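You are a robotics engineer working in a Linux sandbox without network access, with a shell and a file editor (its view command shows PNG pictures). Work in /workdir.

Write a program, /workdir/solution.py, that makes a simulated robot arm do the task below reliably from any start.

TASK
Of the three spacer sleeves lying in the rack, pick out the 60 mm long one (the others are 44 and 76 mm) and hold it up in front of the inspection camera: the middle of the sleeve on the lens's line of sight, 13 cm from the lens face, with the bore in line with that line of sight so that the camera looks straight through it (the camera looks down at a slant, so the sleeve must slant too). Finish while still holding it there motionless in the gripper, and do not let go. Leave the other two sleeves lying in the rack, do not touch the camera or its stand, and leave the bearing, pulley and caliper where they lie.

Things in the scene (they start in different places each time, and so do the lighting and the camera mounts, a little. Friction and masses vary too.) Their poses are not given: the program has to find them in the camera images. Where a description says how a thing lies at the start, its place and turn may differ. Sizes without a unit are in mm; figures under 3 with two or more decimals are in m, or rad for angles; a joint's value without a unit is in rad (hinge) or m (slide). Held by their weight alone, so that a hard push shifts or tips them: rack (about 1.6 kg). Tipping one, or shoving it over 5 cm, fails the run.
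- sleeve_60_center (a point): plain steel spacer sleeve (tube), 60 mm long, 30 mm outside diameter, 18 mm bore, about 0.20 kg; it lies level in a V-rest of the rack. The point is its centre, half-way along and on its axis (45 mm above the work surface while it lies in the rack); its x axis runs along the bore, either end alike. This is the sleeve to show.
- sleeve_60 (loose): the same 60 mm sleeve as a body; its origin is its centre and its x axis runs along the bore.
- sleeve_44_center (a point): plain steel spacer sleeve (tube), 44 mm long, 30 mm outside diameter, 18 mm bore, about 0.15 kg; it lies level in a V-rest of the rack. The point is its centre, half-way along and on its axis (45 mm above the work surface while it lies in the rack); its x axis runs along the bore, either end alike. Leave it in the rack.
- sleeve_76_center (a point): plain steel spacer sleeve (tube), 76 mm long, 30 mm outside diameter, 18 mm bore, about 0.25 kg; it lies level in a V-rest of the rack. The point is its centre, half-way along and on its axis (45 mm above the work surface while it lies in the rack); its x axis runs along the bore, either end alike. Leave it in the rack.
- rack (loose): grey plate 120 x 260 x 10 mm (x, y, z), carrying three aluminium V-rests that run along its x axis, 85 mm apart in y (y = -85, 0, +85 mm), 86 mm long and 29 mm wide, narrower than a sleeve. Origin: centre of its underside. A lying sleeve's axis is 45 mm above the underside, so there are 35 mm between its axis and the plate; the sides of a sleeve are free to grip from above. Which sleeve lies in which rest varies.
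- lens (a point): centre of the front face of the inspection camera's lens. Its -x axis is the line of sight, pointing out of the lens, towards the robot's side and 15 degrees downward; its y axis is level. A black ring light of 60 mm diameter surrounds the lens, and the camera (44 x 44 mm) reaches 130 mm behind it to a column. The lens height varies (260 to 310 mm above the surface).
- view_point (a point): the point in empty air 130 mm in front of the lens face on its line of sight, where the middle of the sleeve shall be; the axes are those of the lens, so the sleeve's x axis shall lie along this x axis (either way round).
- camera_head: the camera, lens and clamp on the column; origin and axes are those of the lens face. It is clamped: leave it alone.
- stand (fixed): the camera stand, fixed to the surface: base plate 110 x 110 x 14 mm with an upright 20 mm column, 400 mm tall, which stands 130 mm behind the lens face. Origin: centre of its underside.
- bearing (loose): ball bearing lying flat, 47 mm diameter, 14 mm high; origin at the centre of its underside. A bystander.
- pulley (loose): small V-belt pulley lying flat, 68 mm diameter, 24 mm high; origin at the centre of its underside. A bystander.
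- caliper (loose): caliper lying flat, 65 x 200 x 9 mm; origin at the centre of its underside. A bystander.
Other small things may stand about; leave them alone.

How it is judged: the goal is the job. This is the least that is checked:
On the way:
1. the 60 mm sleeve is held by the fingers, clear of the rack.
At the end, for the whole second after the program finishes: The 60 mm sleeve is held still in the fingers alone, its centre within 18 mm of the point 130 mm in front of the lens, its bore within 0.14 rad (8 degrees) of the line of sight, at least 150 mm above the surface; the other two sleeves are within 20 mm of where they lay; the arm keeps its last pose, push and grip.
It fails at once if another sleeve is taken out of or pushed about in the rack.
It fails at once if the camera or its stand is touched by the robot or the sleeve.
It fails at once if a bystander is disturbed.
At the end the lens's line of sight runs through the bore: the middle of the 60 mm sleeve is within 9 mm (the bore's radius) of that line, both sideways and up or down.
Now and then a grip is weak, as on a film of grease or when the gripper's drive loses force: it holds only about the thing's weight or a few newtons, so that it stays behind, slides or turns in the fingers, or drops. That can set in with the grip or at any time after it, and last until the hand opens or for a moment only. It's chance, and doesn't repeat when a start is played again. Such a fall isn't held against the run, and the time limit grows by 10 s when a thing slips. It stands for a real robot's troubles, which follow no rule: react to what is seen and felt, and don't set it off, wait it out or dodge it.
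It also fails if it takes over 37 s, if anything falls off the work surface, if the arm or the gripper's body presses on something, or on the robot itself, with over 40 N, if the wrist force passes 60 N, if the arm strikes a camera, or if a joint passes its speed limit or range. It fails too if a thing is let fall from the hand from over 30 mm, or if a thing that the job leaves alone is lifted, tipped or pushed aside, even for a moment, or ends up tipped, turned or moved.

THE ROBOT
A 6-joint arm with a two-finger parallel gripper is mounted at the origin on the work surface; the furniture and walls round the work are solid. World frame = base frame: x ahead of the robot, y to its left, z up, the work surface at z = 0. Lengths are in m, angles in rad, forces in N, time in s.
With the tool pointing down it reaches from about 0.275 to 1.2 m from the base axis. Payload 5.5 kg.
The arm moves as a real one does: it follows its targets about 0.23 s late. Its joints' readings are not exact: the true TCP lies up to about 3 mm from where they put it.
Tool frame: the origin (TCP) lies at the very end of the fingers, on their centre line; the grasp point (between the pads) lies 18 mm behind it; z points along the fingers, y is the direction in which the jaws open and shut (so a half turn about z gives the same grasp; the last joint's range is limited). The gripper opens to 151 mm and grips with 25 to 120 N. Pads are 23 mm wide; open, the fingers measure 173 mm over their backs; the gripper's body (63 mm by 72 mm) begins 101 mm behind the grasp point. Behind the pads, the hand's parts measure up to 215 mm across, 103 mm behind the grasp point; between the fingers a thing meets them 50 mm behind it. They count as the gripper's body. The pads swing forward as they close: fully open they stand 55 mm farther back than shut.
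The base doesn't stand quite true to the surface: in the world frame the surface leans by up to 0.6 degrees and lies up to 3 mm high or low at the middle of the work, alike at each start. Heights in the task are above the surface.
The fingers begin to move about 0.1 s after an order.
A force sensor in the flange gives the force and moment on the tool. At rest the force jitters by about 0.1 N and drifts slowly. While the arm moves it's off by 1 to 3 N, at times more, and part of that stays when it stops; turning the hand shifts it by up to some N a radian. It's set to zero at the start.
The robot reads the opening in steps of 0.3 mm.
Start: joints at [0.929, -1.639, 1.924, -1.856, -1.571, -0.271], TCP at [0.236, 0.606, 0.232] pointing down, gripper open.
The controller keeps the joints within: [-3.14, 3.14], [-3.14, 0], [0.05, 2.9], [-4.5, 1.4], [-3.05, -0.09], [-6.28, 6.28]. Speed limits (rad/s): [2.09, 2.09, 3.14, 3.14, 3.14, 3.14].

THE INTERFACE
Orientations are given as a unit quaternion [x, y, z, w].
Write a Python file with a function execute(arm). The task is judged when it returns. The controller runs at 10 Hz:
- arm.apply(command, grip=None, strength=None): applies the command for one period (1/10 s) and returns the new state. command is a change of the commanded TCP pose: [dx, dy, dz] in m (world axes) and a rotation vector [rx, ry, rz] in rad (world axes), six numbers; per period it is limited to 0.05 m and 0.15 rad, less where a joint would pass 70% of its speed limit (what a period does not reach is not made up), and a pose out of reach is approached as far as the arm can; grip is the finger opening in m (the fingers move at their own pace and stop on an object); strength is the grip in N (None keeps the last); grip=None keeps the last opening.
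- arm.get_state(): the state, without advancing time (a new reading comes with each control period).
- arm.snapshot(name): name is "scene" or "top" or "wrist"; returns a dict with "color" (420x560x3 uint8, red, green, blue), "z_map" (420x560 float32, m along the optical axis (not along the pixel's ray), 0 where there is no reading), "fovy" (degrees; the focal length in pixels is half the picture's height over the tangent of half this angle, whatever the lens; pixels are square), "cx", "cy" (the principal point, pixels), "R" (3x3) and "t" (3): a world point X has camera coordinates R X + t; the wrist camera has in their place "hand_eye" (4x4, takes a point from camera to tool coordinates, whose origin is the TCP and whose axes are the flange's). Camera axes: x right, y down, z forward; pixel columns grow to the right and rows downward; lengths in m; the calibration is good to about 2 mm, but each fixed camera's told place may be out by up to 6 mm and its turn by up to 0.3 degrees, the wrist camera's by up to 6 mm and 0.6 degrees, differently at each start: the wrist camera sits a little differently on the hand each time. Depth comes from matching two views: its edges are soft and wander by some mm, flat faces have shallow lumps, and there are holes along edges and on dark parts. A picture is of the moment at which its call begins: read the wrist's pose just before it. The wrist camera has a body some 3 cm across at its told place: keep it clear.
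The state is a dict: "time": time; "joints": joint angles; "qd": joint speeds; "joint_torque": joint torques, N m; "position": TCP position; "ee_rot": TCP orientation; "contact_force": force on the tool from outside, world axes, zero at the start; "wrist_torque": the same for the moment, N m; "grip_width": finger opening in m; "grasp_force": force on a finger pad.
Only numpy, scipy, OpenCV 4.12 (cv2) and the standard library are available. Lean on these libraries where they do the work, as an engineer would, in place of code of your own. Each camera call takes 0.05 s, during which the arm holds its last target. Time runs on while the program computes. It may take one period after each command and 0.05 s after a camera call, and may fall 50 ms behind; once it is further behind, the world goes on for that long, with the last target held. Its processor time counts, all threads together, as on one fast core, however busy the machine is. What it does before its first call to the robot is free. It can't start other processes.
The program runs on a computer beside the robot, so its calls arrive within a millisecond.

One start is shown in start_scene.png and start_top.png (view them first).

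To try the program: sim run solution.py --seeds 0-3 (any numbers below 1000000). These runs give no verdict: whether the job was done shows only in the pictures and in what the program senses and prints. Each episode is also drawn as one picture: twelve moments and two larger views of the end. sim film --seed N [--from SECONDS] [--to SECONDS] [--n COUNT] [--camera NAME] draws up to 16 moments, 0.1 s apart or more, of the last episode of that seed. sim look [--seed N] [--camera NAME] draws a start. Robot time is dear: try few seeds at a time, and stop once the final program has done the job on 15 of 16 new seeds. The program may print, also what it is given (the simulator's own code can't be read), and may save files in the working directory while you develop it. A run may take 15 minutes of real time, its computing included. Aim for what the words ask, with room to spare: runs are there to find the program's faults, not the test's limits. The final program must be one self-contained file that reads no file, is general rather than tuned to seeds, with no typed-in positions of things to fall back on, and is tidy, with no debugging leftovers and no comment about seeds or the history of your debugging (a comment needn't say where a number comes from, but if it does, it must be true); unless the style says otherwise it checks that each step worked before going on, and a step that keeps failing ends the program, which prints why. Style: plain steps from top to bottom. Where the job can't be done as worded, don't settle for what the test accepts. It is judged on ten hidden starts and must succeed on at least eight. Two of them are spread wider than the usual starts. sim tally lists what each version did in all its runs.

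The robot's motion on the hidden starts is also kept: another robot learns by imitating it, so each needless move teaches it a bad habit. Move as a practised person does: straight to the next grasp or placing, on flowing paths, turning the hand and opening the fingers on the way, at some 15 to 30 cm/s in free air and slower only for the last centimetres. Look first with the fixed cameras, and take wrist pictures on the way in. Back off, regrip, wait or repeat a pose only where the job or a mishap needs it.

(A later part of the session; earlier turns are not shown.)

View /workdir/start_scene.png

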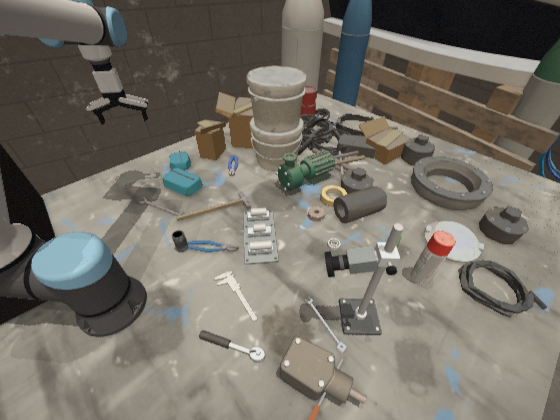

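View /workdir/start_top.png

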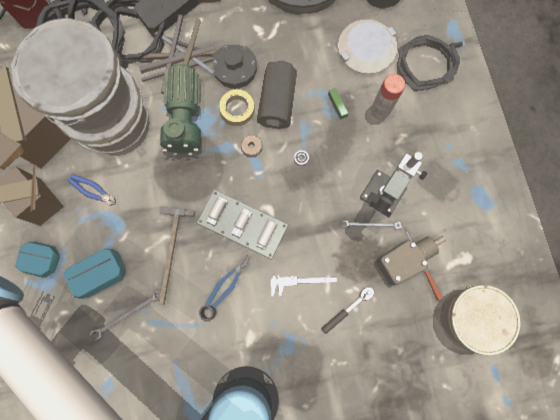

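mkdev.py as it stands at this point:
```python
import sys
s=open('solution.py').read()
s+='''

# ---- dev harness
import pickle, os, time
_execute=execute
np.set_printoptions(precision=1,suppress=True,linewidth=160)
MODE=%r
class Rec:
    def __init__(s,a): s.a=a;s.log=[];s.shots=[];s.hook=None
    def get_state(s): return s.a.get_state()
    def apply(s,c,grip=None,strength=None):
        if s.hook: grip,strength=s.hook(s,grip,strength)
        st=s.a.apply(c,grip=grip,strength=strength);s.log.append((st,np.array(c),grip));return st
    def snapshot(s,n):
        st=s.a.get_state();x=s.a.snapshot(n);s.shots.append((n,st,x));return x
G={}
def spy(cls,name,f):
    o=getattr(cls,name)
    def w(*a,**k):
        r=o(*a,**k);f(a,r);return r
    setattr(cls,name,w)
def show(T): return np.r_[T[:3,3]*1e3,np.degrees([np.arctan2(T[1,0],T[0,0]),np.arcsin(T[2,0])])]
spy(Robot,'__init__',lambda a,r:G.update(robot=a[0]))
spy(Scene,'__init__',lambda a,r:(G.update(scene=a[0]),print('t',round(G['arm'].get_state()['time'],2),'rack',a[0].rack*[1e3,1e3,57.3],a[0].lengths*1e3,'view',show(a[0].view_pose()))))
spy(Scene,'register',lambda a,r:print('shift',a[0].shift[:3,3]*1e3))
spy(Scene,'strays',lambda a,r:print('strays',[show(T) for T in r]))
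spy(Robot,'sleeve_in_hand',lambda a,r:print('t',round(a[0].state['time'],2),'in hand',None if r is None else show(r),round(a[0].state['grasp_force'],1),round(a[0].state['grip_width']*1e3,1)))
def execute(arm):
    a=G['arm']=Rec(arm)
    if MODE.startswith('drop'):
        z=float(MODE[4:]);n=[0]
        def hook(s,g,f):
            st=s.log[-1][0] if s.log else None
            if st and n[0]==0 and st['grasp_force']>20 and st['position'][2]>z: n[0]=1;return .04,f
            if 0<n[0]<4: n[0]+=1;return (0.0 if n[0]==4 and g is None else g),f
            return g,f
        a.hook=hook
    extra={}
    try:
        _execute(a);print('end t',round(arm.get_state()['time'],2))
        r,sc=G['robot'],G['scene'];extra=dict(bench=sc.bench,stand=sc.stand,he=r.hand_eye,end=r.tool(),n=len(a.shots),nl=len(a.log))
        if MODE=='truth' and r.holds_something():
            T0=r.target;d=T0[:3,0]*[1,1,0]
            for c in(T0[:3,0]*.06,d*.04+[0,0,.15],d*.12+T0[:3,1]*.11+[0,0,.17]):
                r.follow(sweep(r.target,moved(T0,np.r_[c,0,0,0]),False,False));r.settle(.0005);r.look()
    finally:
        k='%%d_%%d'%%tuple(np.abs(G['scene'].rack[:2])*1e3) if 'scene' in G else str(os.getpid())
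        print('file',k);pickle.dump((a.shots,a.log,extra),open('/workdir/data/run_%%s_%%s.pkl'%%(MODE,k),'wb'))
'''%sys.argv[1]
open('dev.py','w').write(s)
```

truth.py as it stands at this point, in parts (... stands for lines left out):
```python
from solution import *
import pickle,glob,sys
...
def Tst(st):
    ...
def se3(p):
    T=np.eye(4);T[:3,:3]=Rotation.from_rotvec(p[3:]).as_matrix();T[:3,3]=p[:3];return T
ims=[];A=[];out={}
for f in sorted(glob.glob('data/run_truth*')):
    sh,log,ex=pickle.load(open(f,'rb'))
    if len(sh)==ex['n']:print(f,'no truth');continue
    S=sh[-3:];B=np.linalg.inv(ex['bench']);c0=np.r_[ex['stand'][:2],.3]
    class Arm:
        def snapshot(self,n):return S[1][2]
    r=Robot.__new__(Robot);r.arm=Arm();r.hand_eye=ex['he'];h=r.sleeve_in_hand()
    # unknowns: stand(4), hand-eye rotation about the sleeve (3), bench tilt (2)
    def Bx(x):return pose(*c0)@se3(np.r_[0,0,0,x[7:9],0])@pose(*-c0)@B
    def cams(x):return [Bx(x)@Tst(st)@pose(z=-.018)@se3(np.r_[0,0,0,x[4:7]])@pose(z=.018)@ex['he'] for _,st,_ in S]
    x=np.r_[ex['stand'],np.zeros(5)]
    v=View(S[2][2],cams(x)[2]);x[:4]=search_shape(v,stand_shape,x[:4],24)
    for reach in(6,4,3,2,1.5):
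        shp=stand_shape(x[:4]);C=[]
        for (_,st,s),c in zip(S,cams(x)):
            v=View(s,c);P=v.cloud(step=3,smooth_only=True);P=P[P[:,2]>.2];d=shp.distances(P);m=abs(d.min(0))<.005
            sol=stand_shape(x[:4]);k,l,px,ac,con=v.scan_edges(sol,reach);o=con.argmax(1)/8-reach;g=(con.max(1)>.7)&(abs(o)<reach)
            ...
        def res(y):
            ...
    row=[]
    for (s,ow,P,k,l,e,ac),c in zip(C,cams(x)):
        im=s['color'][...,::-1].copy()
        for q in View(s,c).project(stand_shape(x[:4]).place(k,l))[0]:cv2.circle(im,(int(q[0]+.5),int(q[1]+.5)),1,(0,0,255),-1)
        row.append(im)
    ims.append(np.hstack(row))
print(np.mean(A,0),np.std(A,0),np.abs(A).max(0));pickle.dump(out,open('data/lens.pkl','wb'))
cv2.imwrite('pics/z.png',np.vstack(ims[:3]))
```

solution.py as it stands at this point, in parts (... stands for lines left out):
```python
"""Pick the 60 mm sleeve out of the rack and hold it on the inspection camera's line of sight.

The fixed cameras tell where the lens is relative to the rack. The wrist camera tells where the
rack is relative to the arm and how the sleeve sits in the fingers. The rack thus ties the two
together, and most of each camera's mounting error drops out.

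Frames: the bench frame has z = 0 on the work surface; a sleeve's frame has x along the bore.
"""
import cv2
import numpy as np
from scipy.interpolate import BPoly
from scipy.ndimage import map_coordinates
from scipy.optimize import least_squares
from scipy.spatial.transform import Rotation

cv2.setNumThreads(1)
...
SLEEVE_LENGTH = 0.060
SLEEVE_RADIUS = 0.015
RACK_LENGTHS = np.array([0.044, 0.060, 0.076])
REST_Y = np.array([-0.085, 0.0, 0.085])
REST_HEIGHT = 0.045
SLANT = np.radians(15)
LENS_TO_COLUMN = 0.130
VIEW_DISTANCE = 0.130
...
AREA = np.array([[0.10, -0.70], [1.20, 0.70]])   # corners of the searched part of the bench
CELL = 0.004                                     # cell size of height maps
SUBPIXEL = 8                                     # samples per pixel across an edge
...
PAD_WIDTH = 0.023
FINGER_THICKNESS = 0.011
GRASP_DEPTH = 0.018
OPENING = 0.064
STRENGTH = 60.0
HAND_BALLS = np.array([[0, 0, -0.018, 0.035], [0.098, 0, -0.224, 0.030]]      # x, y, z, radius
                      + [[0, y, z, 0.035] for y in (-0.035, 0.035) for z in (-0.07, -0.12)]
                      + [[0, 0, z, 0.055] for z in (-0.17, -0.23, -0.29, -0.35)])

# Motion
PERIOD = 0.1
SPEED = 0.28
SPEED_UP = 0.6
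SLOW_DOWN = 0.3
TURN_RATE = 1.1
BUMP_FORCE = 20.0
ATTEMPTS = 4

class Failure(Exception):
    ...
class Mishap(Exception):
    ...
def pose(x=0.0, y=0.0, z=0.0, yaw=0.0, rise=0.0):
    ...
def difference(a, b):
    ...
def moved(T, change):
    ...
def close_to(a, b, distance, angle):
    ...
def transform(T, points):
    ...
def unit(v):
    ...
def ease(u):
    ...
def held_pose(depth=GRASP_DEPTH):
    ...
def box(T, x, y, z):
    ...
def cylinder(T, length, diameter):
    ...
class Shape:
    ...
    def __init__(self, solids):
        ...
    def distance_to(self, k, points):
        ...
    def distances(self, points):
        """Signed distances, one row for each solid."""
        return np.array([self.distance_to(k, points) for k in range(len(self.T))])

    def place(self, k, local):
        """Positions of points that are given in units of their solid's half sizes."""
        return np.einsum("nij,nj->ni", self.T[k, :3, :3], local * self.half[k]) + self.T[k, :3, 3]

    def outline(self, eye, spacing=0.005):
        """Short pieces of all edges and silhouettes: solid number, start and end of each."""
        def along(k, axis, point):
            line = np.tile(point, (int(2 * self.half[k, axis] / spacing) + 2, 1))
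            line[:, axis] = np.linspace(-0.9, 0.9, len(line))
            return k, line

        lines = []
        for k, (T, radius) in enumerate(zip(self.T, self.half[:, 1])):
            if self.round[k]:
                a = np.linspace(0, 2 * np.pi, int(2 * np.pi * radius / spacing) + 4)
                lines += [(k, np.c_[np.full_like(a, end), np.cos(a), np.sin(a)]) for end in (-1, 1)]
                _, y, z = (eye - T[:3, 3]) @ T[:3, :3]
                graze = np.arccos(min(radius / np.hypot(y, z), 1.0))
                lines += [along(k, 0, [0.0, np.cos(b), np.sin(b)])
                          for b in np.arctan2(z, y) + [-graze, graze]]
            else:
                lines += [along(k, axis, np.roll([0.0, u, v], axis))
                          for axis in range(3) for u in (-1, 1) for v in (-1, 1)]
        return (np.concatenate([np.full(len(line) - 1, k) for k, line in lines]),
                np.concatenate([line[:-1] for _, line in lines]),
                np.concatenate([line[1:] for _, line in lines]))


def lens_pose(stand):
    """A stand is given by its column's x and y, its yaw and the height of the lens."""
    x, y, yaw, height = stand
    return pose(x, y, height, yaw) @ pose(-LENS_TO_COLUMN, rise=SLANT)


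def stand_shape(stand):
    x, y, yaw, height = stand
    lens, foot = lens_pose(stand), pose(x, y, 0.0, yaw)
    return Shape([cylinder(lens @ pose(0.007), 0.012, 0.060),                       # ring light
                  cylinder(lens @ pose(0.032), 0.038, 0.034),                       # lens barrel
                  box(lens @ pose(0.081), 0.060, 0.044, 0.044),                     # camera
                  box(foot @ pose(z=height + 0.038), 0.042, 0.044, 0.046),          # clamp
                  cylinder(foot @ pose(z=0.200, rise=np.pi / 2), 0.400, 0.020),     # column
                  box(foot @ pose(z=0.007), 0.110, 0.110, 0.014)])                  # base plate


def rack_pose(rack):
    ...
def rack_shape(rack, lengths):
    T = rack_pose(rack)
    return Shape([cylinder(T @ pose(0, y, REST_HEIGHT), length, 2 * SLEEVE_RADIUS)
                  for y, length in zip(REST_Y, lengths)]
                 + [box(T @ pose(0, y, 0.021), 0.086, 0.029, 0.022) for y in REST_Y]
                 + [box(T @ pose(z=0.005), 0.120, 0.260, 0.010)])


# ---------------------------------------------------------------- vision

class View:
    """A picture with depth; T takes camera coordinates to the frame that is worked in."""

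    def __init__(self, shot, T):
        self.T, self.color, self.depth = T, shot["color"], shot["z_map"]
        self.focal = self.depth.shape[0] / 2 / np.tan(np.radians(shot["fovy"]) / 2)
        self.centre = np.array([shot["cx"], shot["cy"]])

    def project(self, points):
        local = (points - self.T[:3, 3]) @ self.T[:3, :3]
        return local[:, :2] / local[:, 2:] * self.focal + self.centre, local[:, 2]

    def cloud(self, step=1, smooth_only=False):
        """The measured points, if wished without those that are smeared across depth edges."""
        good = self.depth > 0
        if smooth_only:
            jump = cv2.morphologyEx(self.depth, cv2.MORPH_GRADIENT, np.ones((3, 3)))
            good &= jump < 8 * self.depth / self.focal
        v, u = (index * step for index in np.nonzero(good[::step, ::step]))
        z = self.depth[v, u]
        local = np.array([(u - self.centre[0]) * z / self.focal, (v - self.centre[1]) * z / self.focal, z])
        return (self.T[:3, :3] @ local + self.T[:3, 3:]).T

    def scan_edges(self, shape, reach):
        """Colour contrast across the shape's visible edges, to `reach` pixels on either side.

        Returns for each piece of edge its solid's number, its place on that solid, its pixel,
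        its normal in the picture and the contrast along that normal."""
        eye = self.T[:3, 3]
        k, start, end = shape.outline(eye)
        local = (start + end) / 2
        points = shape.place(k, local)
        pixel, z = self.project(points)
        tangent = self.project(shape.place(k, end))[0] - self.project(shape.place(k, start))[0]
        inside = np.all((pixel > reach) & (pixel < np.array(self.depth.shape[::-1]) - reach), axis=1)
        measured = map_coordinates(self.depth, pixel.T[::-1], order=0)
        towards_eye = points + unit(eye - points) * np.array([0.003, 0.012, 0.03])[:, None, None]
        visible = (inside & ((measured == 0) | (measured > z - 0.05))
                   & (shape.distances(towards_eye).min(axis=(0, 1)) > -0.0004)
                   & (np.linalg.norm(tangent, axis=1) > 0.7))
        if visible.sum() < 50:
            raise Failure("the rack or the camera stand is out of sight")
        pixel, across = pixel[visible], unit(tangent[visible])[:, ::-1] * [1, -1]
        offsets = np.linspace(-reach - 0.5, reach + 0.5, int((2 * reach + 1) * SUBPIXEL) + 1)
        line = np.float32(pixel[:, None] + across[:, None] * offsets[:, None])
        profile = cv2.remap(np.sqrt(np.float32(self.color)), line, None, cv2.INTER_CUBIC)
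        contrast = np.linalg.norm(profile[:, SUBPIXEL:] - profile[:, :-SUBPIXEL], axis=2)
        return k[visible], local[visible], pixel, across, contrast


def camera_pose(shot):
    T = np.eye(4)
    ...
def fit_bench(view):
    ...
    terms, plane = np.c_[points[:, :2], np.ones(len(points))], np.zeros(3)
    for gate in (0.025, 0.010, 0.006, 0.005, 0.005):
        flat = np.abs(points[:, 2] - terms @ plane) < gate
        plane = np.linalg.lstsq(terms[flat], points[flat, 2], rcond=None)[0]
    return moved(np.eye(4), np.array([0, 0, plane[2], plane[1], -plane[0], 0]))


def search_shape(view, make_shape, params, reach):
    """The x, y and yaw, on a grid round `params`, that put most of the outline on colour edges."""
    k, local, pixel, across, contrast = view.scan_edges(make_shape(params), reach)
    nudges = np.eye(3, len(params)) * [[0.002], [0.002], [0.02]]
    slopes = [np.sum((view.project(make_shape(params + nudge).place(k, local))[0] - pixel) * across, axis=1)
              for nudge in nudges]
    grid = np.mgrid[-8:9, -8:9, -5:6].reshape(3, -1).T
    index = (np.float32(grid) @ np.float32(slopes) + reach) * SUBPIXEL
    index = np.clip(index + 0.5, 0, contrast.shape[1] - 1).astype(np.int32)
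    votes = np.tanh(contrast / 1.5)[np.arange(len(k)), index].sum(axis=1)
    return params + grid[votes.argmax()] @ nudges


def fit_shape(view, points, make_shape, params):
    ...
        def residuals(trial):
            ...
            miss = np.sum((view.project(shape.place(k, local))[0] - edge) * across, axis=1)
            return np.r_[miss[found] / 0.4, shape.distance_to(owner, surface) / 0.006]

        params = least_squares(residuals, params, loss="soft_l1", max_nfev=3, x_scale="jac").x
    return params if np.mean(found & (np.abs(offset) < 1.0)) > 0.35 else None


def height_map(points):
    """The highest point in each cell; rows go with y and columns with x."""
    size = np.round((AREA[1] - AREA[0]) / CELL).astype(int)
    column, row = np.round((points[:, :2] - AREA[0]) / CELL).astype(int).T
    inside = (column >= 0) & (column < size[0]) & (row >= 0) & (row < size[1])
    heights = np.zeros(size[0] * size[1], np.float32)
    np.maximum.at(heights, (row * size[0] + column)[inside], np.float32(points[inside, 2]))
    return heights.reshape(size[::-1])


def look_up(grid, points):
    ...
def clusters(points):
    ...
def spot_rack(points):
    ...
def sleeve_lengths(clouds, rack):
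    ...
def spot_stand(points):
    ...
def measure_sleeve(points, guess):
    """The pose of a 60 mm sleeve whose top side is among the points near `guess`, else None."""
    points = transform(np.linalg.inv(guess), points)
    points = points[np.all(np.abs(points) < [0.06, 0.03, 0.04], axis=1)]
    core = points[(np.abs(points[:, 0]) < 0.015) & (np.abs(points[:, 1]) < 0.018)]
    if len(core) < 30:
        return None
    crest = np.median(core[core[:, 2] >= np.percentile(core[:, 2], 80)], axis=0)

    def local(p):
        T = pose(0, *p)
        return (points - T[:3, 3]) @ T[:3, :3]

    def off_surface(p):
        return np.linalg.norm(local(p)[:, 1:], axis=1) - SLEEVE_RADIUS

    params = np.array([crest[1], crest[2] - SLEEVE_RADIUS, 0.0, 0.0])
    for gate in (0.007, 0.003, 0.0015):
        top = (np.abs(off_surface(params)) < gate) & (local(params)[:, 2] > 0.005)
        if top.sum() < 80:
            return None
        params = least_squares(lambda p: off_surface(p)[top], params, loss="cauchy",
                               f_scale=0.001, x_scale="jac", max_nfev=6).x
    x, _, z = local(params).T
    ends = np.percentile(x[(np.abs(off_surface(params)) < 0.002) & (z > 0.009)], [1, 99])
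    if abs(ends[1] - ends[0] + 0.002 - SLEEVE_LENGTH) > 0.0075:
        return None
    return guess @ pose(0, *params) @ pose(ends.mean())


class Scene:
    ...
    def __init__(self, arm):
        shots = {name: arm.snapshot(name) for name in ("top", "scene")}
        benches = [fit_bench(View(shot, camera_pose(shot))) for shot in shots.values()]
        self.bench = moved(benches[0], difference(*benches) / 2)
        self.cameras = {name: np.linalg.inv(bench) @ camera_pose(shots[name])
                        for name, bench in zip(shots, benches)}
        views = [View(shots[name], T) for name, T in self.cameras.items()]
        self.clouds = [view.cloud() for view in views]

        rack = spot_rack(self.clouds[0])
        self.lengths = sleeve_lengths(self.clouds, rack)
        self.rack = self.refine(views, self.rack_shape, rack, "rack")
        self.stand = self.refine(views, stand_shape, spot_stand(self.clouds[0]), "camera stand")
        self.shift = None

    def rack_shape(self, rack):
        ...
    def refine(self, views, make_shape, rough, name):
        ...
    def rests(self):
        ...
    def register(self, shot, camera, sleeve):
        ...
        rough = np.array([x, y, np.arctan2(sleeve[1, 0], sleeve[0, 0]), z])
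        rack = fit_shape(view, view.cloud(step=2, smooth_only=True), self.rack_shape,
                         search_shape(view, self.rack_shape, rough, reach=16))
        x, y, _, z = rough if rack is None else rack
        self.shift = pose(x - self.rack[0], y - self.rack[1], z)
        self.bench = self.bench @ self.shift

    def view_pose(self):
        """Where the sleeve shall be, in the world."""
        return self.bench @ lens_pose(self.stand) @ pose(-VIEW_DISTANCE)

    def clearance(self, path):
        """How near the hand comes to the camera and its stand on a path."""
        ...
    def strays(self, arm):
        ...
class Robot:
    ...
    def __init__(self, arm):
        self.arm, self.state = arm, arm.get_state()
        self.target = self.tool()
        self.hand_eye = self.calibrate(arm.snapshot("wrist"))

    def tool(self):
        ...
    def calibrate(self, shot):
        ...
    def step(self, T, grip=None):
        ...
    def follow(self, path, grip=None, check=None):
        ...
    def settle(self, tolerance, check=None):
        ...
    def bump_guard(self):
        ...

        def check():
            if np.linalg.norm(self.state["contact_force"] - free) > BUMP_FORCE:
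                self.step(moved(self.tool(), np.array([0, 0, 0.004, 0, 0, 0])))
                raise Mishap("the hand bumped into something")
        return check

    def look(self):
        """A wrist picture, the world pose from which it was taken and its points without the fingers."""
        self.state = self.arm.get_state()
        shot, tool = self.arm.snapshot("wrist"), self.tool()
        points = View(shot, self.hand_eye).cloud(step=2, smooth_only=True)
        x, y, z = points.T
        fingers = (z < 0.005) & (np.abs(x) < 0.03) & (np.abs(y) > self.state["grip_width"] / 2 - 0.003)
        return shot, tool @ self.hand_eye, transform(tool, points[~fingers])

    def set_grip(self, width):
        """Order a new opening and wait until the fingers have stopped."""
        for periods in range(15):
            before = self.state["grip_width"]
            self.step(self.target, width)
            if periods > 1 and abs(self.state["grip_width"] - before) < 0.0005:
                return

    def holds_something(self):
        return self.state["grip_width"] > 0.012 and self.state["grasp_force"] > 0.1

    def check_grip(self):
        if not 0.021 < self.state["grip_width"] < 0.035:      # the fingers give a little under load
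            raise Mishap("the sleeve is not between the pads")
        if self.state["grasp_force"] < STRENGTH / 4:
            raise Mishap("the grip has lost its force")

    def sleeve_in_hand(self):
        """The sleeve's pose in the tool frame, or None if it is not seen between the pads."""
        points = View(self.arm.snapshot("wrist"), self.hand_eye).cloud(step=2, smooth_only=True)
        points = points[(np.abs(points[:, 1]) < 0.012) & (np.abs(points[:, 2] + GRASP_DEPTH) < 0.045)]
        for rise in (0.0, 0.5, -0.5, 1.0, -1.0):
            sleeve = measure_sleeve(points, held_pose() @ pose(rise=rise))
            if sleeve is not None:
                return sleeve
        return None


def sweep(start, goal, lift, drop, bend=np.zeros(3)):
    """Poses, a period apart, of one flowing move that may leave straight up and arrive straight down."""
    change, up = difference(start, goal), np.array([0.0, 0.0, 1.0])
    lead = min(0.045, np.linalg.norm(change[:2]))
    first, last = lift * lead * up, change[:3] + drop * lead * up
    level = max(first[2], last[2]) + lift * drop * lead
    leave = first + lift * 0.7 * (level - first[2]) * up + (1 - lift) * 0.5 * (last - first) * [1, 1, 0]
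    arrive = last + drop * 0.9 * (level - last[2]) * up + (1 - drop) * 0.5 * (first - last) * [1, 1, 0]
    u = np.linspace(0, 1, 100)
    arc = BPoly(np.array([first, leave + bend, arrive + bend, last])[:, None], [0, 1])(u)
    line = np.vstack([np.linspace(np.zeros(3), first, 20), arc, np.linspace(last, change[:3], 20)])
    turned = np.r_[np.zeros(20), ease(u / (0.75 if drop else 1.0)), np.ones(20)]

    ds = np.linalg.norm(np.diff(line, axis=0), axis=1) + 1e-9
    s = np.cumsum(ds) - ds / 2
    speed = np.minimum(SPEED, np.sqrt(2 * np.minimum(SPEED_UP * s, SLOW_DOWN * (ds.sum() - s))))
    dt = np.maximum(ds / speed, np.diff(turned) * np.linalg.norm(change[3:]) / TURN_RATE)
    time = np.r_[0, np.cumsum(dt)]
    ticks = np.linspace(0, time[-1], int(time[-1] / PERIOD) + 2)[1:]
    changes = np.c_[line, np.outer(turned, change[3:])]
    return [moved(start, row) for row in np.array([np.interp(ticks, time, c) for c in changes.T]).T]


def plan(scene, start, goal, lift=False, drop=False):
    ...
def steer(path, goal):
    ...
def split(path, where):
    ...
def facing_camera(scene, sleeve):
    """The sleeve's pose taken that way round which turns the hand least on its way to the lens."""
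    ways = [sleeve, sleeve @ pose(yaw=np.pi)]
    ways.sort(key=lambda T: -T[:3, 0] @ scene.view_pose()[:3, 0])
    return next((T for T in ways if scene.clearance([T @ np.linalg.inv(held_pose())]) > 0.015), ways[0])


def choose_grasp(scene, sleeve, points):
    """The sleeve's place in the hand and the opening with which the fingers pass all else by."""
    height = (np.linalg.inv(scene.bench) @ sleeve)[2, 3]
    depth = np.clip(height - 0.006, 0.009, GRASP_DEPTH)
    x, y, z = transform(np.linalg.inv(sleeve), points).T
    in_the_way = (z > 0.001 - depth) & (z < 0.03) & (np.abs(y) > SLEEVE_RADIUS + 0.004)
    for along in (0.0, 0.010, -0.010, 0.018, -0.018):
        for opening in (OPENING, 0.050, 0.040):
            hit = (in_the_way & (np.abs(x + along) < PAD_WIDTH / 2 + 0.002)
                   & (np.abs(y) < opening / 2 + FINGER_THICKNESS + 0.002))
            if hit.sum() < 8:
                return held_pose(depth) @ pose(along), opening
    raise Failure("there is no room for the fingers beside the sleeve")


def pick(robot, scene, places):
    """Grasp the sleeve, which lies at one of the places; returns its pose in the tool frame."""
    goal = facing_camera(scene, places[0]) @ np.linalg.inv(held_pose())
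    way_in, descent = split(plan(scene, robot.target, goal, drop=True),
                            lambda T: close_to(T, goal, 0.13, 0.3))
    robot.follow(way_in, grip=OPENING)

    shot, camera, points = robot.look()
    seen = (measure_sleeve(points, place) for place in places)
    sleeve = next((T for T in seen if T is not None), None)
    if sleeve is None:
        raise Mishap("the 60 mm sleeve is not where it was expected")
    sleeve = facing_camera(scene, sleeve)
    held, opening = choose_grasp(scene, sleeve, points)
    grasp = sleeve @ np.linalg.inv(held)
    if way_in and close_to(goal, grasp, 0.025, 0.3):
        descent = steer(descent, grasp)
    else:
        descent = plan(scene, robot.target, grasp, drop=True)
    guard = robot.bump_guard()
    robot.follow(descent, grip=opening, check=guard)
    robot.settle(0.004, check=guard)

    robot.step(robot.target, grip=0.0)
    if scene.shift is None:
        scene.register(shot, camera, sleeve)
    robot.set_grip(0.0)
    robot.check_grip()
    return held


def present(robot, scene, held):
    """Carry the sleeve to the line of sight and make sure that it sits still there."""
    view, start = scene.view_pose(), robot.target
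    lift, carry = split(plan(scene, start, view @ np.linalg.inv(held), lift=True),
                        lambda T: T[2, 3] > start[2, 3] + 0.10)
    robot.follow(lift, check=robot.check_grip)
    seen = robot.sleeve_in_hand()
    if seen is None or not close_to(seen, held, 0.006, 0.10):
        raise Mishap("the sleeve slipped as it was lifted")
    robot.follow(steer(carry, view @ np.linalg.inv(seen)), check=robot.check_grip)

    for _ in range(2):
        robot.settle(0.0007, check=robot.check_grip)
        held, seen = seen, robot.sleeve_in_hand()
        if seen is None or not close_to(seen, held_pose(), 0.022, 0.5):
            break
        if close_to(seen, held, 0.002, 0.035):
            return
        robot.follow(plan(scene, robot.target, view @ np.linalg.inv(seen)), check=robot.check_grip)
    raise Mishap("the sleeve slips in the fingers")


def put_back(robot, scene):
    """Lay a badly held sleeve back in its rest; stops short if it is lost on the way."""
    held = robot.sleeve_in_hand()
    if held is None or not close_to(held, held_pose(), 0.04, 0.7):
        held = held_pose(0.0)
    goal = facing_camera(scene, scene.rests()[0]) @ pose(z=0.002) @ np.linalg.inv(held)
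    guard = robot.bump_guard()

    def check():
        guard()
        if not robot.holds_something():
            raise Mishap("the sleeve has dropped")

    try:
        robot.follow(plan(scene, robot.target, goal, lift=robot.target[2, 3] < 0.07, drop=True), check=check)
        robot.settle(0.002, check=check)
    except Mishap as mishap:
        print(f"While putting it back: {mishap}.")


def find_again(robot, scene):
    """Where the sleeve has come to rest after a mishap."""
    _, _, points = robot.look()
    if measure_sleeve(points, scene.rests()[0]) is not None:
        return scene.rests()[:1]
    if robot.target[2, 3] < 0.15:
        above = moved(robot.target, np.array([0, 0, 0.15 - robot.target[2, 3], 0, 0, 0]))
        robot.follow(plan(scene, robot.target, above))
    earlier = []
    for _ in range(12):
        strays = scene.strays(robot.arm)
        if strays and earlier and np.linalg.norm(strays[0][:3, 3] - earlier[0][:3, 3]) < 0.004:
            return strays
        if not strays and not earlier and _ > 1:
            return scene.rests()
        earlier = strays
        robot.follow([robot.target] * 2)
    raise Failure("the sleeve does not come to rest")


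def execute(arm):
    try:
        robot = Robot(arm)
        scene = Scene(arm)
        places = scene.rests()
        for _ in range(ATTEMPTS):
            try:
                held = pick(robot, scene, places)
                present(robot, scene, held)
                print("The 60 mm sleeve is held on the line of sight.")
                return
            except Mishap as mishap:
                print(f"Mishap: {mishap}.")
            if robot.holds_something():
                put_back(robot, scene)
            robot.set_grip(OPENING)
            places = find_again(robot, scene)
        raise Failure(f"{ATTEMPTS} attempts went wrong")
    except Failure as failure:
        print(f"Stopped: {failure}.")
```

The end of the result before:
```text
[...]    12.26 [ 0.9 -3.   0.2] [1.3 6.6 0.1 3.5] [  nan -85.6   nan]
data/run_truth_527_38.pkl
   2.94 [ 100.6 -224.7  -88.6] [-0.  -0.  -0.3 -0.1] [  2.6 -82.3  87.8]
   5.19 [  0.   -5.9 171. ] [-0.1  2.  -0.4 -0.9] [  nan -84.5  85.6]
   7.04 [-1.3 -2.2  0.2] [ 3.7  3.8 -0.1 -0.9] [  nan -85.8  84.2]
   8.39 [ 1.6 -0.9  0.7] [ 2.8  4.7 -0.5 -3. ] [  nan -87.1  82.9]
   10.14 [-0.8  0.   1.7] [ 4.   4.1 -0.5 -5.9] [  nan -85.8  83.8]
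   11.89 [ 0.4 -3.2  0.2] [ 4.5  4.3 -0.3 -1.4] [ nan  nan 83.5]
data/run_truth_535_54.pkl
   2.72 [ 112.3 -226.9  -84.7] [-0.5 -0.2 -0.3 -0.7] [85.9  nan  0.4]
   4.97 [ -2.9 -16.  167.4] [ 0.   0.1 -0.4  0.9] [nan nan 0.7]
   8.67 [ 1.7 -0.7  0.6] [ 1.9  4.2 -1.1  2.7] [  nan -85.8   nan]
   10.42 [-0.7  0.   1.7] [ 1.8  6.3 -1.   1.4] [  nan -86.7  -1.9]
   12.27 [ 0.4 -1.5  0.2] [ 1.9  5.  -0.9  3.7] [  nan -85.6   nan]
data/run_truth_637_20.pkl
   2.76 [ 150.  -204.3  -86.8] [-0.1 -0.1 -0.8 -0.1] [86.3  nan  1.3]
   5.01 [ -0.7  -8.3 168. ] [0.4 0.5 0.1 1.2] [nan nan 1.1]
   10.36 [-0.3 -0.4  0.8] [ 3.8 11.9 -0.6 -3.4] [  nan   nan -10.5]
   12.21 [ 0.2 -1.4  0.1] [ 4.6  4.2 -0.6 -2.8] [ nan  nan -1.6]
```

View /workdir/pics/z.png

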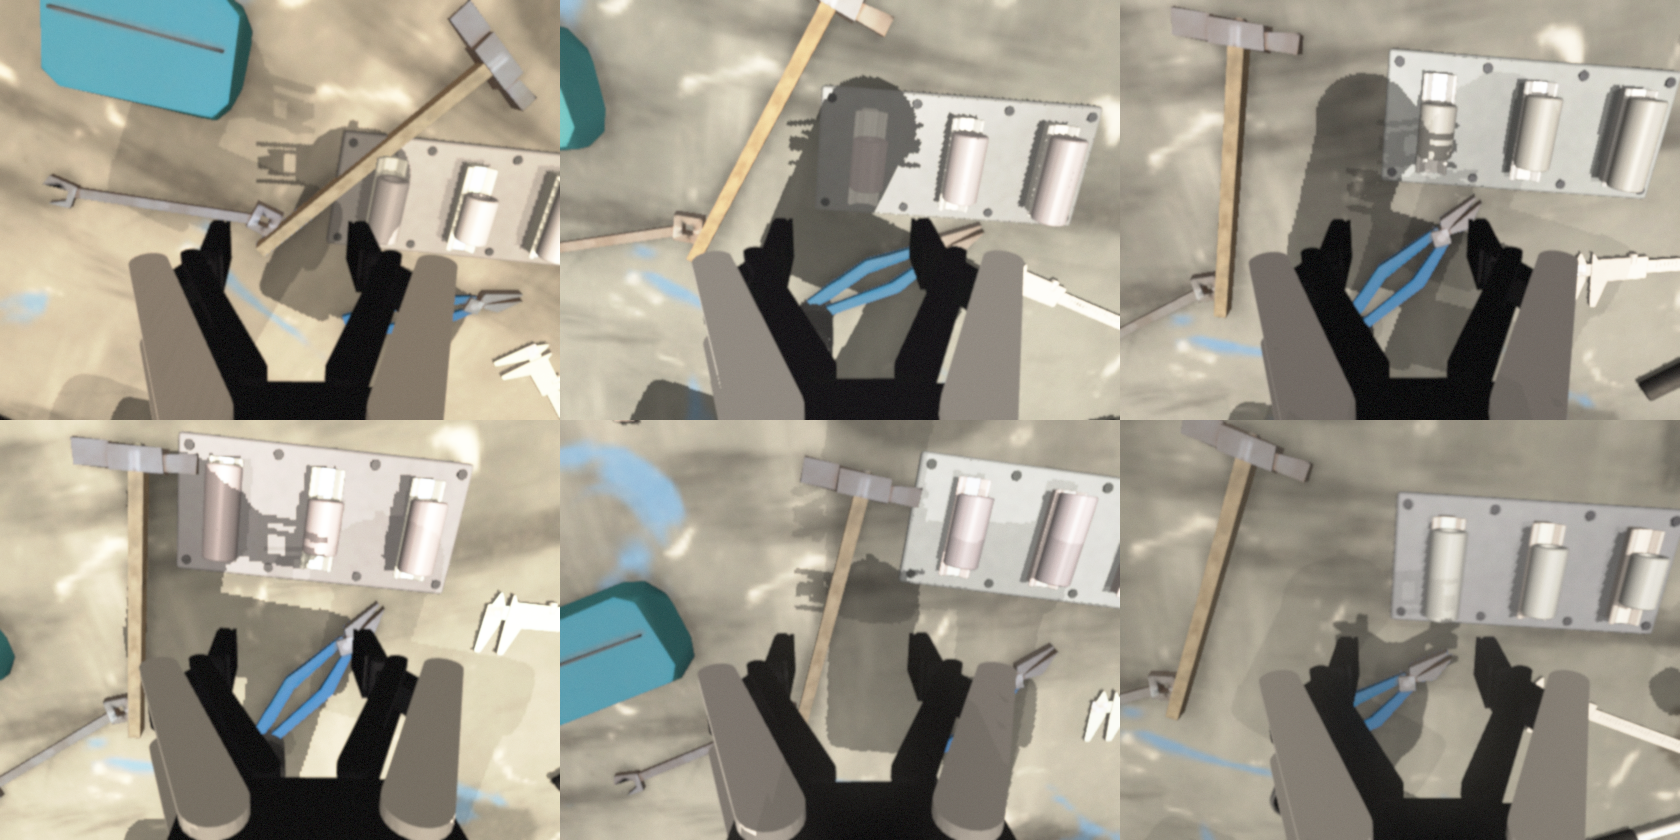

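```bash
cd /workdir; python3 - <<'E'
s=open('solution.py').read()
def R(a,b):
    global s
    assert s.count(a)==1,a
    s=s.replace(a,b)
def B(a,b,new):
    global s
    i=s.index(a);j=s.index(b,i);s=s[:i]+new+s[j:]
B('The fixed cameras tell','Frames:','''The fixed cameras find the rack and the camera stand. The wrist camera refines the sleeve's place
on the way down, and on the way up sees the held sleeve and the lens in one picture, so that the
cameras' mounting errors drop out. A sleeve that slips is laid back or found again, and regrasped.

''')
R("import cv2\n","from itertools import product\n\nimport cv2\n")
R("def outline(self, eye, spacing=0.005):","def outline(self, eye, spacing):")
B("def stand_shape","# ---------------------------------------------------------------- vision",'''def lens_solids(lens):
    return [cylinder(lens @ pose(0.007), 0.012, 0.060),       # ring light
            cylinder(lens @ pose(0.032), 0.038, 0.034)]       # barrel


def stand_shape(stand):
    x, y, yaw, height = stand
    lens, foot = lens_pose(stand), pose(x, y, 0.0, yaw)
    return Shape([*lens_solids(lens),
                  box(lens @ pose(0.081), 0.060, 0.044, 0.044),                     # camera
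                  box(foot @ pose(z=height + 0.038), 0.042, 0.044, 0.046),          # clamp
                  cylinder(foot @ pose(z=0.200, rise=np.pi / 2), 0.400, 0.020),     # column
                  box(foot @ pose(z=0.007), 0.110, 0.110, 0.014)])                  # base plate


def rack_pose(rack):
    x, y, yaw = rack
    return pose(x, y, 0.0, yaw)


def rack_shape(rack, lengths):
    T = rack_pose(rack)
    return Shape([cylinder(T @ pose(0, y, REST_HEIGHT), length, 2 * SLEEVE_RADIUS)
                  for y, length in zip(REST_Y, lengths)]
                 + [box(T @ pose(0, y, 0.021), 0.086, 0.029, 0.022) for y in REST_Y]
                 + [box(T @ pose(z=0.005), 0.120, 0.260, 0.010)])


''')
R('''    def cloud(self, step=1''','''    def inside(self, pixels, margin):
        return np.all((pixels > margin) & (pixels < np.array(self.depth.shape[::-1]) - margin), axis=1)

    def cloud(self, step=1''')
B("        its normal in the picture and the contrast","        local = (start",'''        its normal in the picture and the contrast along that normal; None if it is out of sight."""
        eye = self.T[:3, 3]
        k, start, end = shape.outline(eye, spacing=2 * np.linalg.norm(shape.T[0, :3, 3] - eye) / self.focal)
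''')
R("        inside = np.all((pixel > reach) & (pixel < np.array(self.depth.shape[::-1]) - reach), axis=1)\n","")
R("visible = (inside & ","visible = (self.inside(pixel, 3) & ")
R('''            raise Failure("the rack or the camera stand is out of sight")''',"            return None")
R("line, None, cv2.INTER_CUBIC)","line, None, cv2.INTER_CUBIC,\n                            borderMode=cv2.BORDER_REPLICATE)")
B("def search_shape","def height_map",'''def search_shape(view, make_shape, params, steps, reach):
    """The first three parameters, on a grid round `params`, that put most outline on colour edges."""
    scan = view.scan_edges(make_shape(params), reach)
    if scan is None:
        return params
    k, local, pixel, across, contrast = scan
    nudges = np.eye(3, len(params)) * np.array(steps)[:, None]
    slopes = [np.sum((view.project(make_shape(params + nudge).place(k, local))[0] - pixel) * across, axis=1)
              for nudge in nudges]
    grid = np.mgrid[-8:9, -8:9, -5:6].reshape(3, -1).T
    index = (np.float32(grid) @ np.float32(slopes) + reach) * SUBPIXEL
    index = np.clip(index + 0.5, 0, contrast.shape[1] - 1).astype(np.int32)
    votes = np.tanh(contrast / 1.5)[np.arange(len(k)), index].sum(axis=1)
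    return params + grid[votes.argmax()] @ nudges


def fit_shape(view, points, make_shape, params, reaches):
    """Fit a shape to colour edges and depth points; None if too little of its outline matches."""
    shape = make_shape(params)
    points = points[points[:, 2] > 0.025]
    points = points[np.all(np.abs(points[:, :2] - shape.T[:, :2, 3].mean(axis=0)) < 0.15, axis=1)]
    points = points[shape.distances(points).min(axis=0) < 0.012]
    points = points[::len(points) // 800 + 1]
    for reach in reaches:
        shape = make_shape(params)
        distances = shape.distances(points)
        near = np.abs(distances.min(axis=0)) < 0.007
        owner, surface = distances.argmin(axis=0)[near], points[near]
        scan = view.scan_edges(shape, reach)
        if scan is None:
            return None
        k, local, pixel, across, contrast = scan
        offset = contrast.argmax(axis=1) / SUBPIXEL - reach
        found = (contrast.max(axis=1) > 0.5) & (np.abs(offset) < reach)
        if found.sum() < 20:
            return None
        edge = pixel + across * offset[:, None]

        def residuals(trial):
            shape = make_shape(trial)
            miss = np.sum((view.project(shape.place(k, local))[0] - edge) * across, axis=1)
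            return np.r_[miss[found] / 0.4, shape.distance_to(owner, surface) / (0.006 * view.distance)]

        params = least_squares(residuals, params, loss="soft_l1", ftol=1e-3, max_nfev=12, x_scale="jac").x
    return params if np.mean(found & (np.abs(offset) < 0.7 * reach)) > 0.35 else None


'''.replace("(0.006 * view.distance)","depth_noise").replace("    for reach in reaches:","    depth_noise = 0.006 * np.linalg.norm(shape.T[0, :3, 3] - view.T[:3, 3])\n    for reach in reaches:"))
B("        self.rack = self.refine","    def view_pose",'''        self.rack = self.refine(views, lambda p: rack_shape(p, self.lengths), rack, "rack")
        self.stand = self.refine(views, stand_shape, spot_stand(self.clouds[0]), "camera stand")
        self.home = None

    def refine(self, views, make_shape, rough, name):
        fits = []
        for view, points in zip(views, self.clouds):
            params = search_shape(view, make_shape, rough, steps=(0.002, 0.002, 0.02), reach=8)
            fits.append(fit_shape(view, points, make_shape, params, reaches=(2.0, 1.5)))
        fits = [fit for fit in fits if fit is not None]
        if not fits:
            raise Failure(f"the {name} does not match its outline in either fixed camera")
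        return np.mean(fits, axis=0)

    def rests(self):
        """Where sleeves lie in the rack, in the world, with the 60 mm one's likeliest place first."""
        order = np.argsort(np.abs(self.lengths - SLEEVE_LENGTH))
        return [self.bench @ rack_pose(self.rack) @ pose(0, y, REST_HEIGHT) for y in REST_Y[order]]

    def register(self, rest, sleeve):
        """Shift the fixed cameras' findings onto the sleeve as the wrist camera saw it in its rest."""
        shift = pose(*difference(rest, sleeve)[:3])
        self.bench, self.home = shift @ self.bench, shift @ rest

    def shows_lens(self, shot, camera):
        """Whether the front of the ring light would be in a picture from this pose."""
        view = View(shot, np.linalg.inv(self.bench @ lens_pose(self.stand)) @ camera)
        rim = np.array([[0.010, -0.03, 0.0], [0.010, 0.03, 0.0], [0.010, 0.0, 0.03]])
        return view.inside(view.project(rim)[0], 12).all()

    def sight_lens(self, shot, camera):
        """Correct the lens's place from a wrist picture of it; tells whether it was found there."""
        view, lens = View(shot, np.linalg.inv(self.bench) @ camera), lens_pose(self.stand)

        def make_shape(shift):
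            return Shape(lens_solids(lens @ pose(*shift)))

        shift = search_shape(view, make_shape, np.zeros(3), steps=[0.0015] * 3, reach=32)
        shift = fit_shape(view, view.cloud(step=2, smooth_only=True), make_shape, shift, reaches=(4.0, 2.5))
        if shift is not None:
            self.stand[[0, 1, 3]] += lens[:3, :3] @ shift
        return shift is not None

''')
R('''        self.hand_eye = self.calibrate(arm.snapshot("wrist"))''','''        self.first_shot = arm.snapshot("wrist")
        self.hand_eye = self.calibrate(self.first_shot)''')
B("    def look(self):","    def set_grip",'''    def look(self):
        """A wrist picture and the tool pose at which it was taken."""
        self.state = self.arm.get_state()
        return self.arm.snapshot("wrist"), self.tool()

    def look_around(self):
        """The world points that the wrist camera sees, without the fingers."""
        shot, tool = self.look()
        points = View(shot, self.hand_eye).cloud(step=2, smooth_only=True)
        x, y, z = points.T
        fingers = (z < 0.005) & (np.abs(x) < 0.03) & (np.abs(y) > self.state["grip_width"] / 2 - 0.003)
        return transform(tool, points[~fingers])

''')
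R("def sweep(start, goal, lift, drop, bend=np.zeros(3)):\n    \"\"\"Poses, a period apart, of one flowing move that may leave straight up and arrive straight down.\"\"\"",
'''def sweep(start, goal, lift, drop, bends):
    """Poses, a period apart, of one flowing move that may leave straight up and arrive straight down.

    The two bends pull its first and its second half aside."""''')
R("leave + bend, arrive + bend,","leave + bends[0], arrive + bends[1],")
R("(0.75 if drop else 1.0)","(0.75 if drop else 0.9)")
B("def plan(","def steer",'''def clear_sweeps(scene, start, goal, lift, drop):
    """Sweeps that keep clear of the inspection camera, bent to or from it, the straightest first."""
    towards = unit(scene.view_pose()[:3, 0] * [1, 1, 0])
    wanted = np.clip(0.8 * scene.clearance([start, goal]), 0.005, 0.04)
    bends = product((0.0, -0.06, -0.12), (0.0, 0.04, 0.08, 0.12, 0.16, 0.20, -0.06, -0.12))
    for pair in sorted(bends, key=lambda pair: abs(pair[1]) + 2 * abs(pair[0])):
        path = sweep(start, goal, lift, drop, np.outer(pair, towards))
        if scene.clearance(path) > wanted:
            yield path


def plan(scene, start, goal, lift=False, drop=False):
    for path in clear_sweeps(scene, start, goal, lift, drop):
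        return path
    raise Failure("there is no way that keeps clear of the inspection camera")


def plan_carry(robot, scene, goal):
    """The way to the goal, in two parts between which the wrist camera should see the lens."""
    for path in clear_sweeps(scene, robot.target, goal, lift=True, drop=False):
        sights = [i for i, T in enumerate(path[:-LAG - 3])
                  if close_to(T, goal, 0.13, np.pi) and scene.shows_lens(robot.first_shot, T @ robot.hand_eye)]
        if sights:
            cut = sights[len(sights) // 2] + LAG + 1
            return path[:cut], path[cut:]
    path = plan(scene, robot.target, goal, lift=True)
    return path[:-4], path[-4:]


''')
R("SPEED = 0.28","LAG = 2                          # periods by which the arm trails its target\nSPEED = 0.28")
R('''    def sleeve_in_hand(self):
        """The sleeve's pose in the tool frame, or None if it is not seen between the pads."""
        points = View(self.arm.snapshot("wrist"), self.hand_eye)''','''    def sleeve_in_hand(self, shot):
        """The sleeve's pose in the tool frame, or None if it is not seen between the pads."""
        points = View(shot, self.hand_eye)''')
B("def choose_grasp","def execute",'''def choose_grasp(scene, sleeve, points):
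    """For a fallen sleeve, its place in the hand and an opening that leave room for the fingers."""
    height = (np.linalg.inv(scene.bench) @ sleeve)[2, 3]
    depth = np.clip(height - 0.006, 0.009, GRASP_DEPTH)
    x, y, z = transform(np.linalg.inv(sleeve), points).T
    in_the_way = (z > 0.001 - depth) & (z < 0.03) & (np.abs(y) > SLEEVE_RADIUS + 0.004)
    for along, opening in product((0.0, 0.010, -0.010, 0.018, -0.018), (OPENING, 0.050, 0.040)):
        hit = (in_the_way & (np.abs(x + along) < PAD_WIDTH / 2 + 0.002)
               & (np.abs(y) < opening / 2 + FINGER_THICKNESS + 0.002))
        if hit.sum() < 8:
            return held_pose(depth) @ pose(along), opening
    raise Failure("there is no room for the fingers beside the fallen sleeve")


def pick(robot, scene, places):
    """Grasp the sleeve, which lies at one of the places; returns its pose in the tool frame."""
    goal = facing_camera(scene, places[0]) @ np.linalg.inv(held_pose())
    way_in, descent = split(plan(scene, robot.target, goal, drop=True),
                            lambda T: close_to(T, goal, 0.12, 0.3))
    robot.follow(way_in, grip=OPENING)

    points = robot.look_around()
    for place in places:
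        sleeve = measure_sleeve(points, place)
        if sleeve is not None:
            break
    else:
        raise Mishap("the 60 mm sleeve is not where it was expected")
    if scene.home is None:
        scene.register(place, sleeve)
    if close_to(sleeve, scene.home, 0.015, 0.1):
        sleeve[:3, :3] = scene.home[:3, :3]
        sleeve, held, opening = facing_camera(scene, sleeve), held_pose(), OPENING
    else:
        sleeve = facing_camera(scene, sleeve)
        held, opening = choose_grasp(scene, sleeve, points)

    grasp = sleeve @ np.linalg.inv(held)
    if way_in and close_to(goal, grasp, 0.025, 0.3):
        descent = steer(descent, grasp)
    else:
        descent = plan(scene, robot.target, grasp, drop=True)
    guard = robot.bump_guard()
    robot.follow(descent, grip=opening, check=guard)
    robot.settle(0.004, check=guard)
    robot.set_grip(0.0)
    robot.check_grip()
    return held


def present(robot, scene, held):
    """Carry the sleeve to the line of sight and make sure that it sits still there."""
    carry, arrival = plan_carry(robot, scene, scene.view_pose() @ np.linalg.inv(held))
    lift, carry = split(carry, lambda T: T[2, 3] > robot.target[2, 3] + 0.09)
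    robot.follow(lift, check=robot.check_grip)
    seen = robot.sleeve_in_hand(robot.look()[0])
    if seen is None or not close_to(seen, held, 0.007, 0.12):
        raise Mishap("the sleeve slipped as it was lifted")
    robot.follow(carry, check=robot.check_grip)

    shot, tool = robot.look()
    robot.follow(arrival[:1], check=robot.check_grip)
    if not scene.sight_lens(shot, tool @ robot.hand_eye):
        print("The wrist camera missed the lens: going by the fixed cameras.")
    robot.follow(steer(arrival[1:], scene.view_pose() @ np.linalg.inv(seen)), check=robot.check_grip)

    for _ in range(2):
        robot.settle(0.0007, check=robot.check_grip)
        held, seen = seen, robot.sleeve_in_hand(robot.look()[0])
        if seen is None or not close_to(seen, held_pose(), 0.025, 0.5):
            break
        if close_to(seen, held, 0.002, 0.04):
            return
        robot.follow(plan(scene, robot.target, scene.view_pose() @ np.linalg.inv(seen)),
                     check=robot.check_grip)
    raise Mishap("the sleeve slips in the fingers")


def put_back(robot, scene):
    """Lay a badly held sleeve back in its rest; stops short if it is lost on the way."""
    held = robot.sleeve_in_hand(robot.look()[0])
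    if held is None or not close_to(held, held_pose(), 0.04, 0.7):
        held = held_pose(0.0)
    goal = facing_camera(scene, scene.home) @ pose(z=0.002) @ np.linalg.inv(held)
    guard = robot.bump_guard()

    def check():
        guard()
        if not robot.holds_something():
            raise Mishap("the sleeve has dropped")

    try:
        robot.follow(plan(scene, robot.target, goal, lift=robot.target[2, 3] < 0.07, drop=True), check=check)
        robot.settle(0.002, check=check)
    except Mishap as mishap:
        print(f"While putting it back: {mishap}.")


def find_again(robot, scene):
    """The places where the sleeve may have come to rest after a mishap."""
    if scene.home is None:
        return scene.rests()
    if measure_sleeve(robot.look_around(), scene.home) is not None:
        return [scene.home]
    if robot.target[2, 3] < 0.15:
        robot.follow(plan(scene, robot.target, pose(z=0.15 - robot.target[2, 3]) @ robot.target))
    earlier = []
    for looks in range(15):
        strays = scene.strays(robot.arm)
        if strays and earlier and close_to(strays[0], earlier[0], 0.004, 2 * np.pi):
            return strays
        if not strays and not earlier and looks > 1:
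            return [scene.home]
        earlier = strays
        robot.follow([robot.target] * 2)
    raise Failure("the sleeve does not come to rest")


''')
open('solution.py','w').write(s)
m=open('mkdev.py').read()
m=m.replace("print('shift',a[0].shift[:3,3]*1e3))","print('shift',difference(a[1],a[2])[:3]*1e3))\n_sl=Scene.sight_lens\ndef sl(s,*a):\n    b=s.view_pose();t=time.process_time();r=_sl(s,*a);print('lens',r,(np.linalg.inv(b)@s.view_pose())[:3,3]*1e3,round(time.process_time()-t,3));return r\nScene.sight_lens=sl")
m=m.replace("False,False))","False,False,np.zeros((2,3))))")
open('mkdev.py','w').write(m)
t=open('truth.py').read()
t=t.replace("r.sleeve_in_hand()","r.sleeve_in_hand(S[1][2])").replace("stand_shape,x[:4],24)","stand_shape,x[:4],(.002,.002,.02),24)").replace("k,l,px,ac,con=v.scan_edges(sol,reach)","k,l,px,ac,con=v.scan_edges(sol,reach)")
open('truth.py','w').write(t)
E
cat > t7.py <<'E'
from solution import *
import pickle,glob,time
np.set_printoptions(precision=1,suppress=True,linewidth=160)
class A:
    def __init__(s,d):s.d=d
    def snapshot(s,n):return s.d[n]
    def get_state(s):return s.d['state']
im=np.full((900,1600,3),255,np.uint8)
for n,f in enumerate(sorted(glob.glob('data/cap*'))):
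    a=A(pickle.load(open(f,'rb')));t=time.process_time();r=Robot(a);s=Scene(a);t=time.process_time()-t
    g=facing_camera(s,s.rests()[0])@np.linalg.inv(held_pose());r.target=g;G=s.view_pose()@np.linalg.inv(held_pose());t1=time.process_time();p,q=plan_carry(r,s,G);t1=time.process_time()-t1
    L=lambda P:np.linalg.norm(np.diff([T[:3,3] for T in P],axis=0),axis=1).sum()
    print(round(t,2),round(t1,3),s.rack*[1e3,1e3,57.3],s.stand*[1e3,1e3,57.3,1e3],len(p),len(q),round(s.clearance(p+q),3),round(L(p+q),3),round(L(plan(s,g,G,True)),3),(np.linalg.inv(G)@p[-3])[:3,3]*1e3)
    px=lambda P:(int(n%4*400+230-P[1]*500+0),int(n//4*300+430-P[0]*500-50))
    for T in p+q:cv2.circle(im,px(T[:3,3]),2,(255,0,0),-1)
    cv2.circle(im,px(p[-3][:3,3]),5,(0,0,255),1);cv2.line(im,px(s.stand),px(lens_pose(s.stand)[:3,3]),(0,0,0),8)
cv2.imwrite('pics/z.png',im)
E
OMP_NUM_THREADS=1 python3 t7.py
```

View /workdir/pics/z.png

```text
0.46 0.02 [468.2  59.7  19.8] [ 627.3 -290.4  -34.8  306.6] 17 4 0.06 0.389 0.356 [ 33.6 -49.9  13.8]
0.52 0.016 [527.5 -38.9  13.6] [ 638.6 -288.3  -28.2  299. ] 15 4 0.045 0.332 0.317 [ 36.7 -47.1  15.8]
0.39 0.035 [524.7  98.9   0.1] [ 607.6 -455.   -29.7  287.8] 21 4 0.064 0.508 0.481 [ 29.5 -55.2   9.1]
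0.39 0.008 [542.2   3.2 -26.1] [ 644.7 -264.6  -34.1  264.6] 11 4 0.034 0.231 0.223 [ 26. -43.  26.]
0.36 0.019 [637.1 -20.3   0.6] [ 743.5 -267.6  -27.1  285.7] 17 4 0.052 0.393 0.37 [ 34.5 -48.7  11.9]
0.33 0.044 [485.1 -21.5  14.8] [ 708.4 -240.5  -28.6  283.7] 16 4 0.054 0.367 0.314 [ 40.9 -40.1  15.9]
0.31 0.013 [502.5  68.4  -5.4] [ 637.5 -301.7  -21.8  272.6] 16 4 0.046 0.357 0.331 [ 37.3 -43.7  12.5]
0.34 0.013 [535.7 -54.8   8.2] [ 608.  -387.3  -19.9  265. ] 20 4 0.056 0.48 0.461 [ 31.8 -53.7   9.8]
0.27 0.031 [523.2  47.2   0.4] [ 646.  -370.1  -18.5  306.9] 24 4 0.05 0.593 0.555 [ 36.2 -52.9  10.5]
0.26 0.019 [492.1 -29.3   0.4] [ 714.4 -235.2  -31.3  290.6] 13 4 0.046 0.295 0.241 [ 45.3 -25.8  25.6]
0.29 0.012 [514.6 -23.7 -18.5] [ 594.5 -385.8  -15.1  275.1] 22 4 0.062 0.529 0.521 [ 27.7 -55.5   8.7]
0.29 0.078 [447.8 138.2  36.5] [ 712.7 -281.3  -13.7  267. ] 22 4 0.096 0.528 0.528 [-24.  -57.   -5.1]
```

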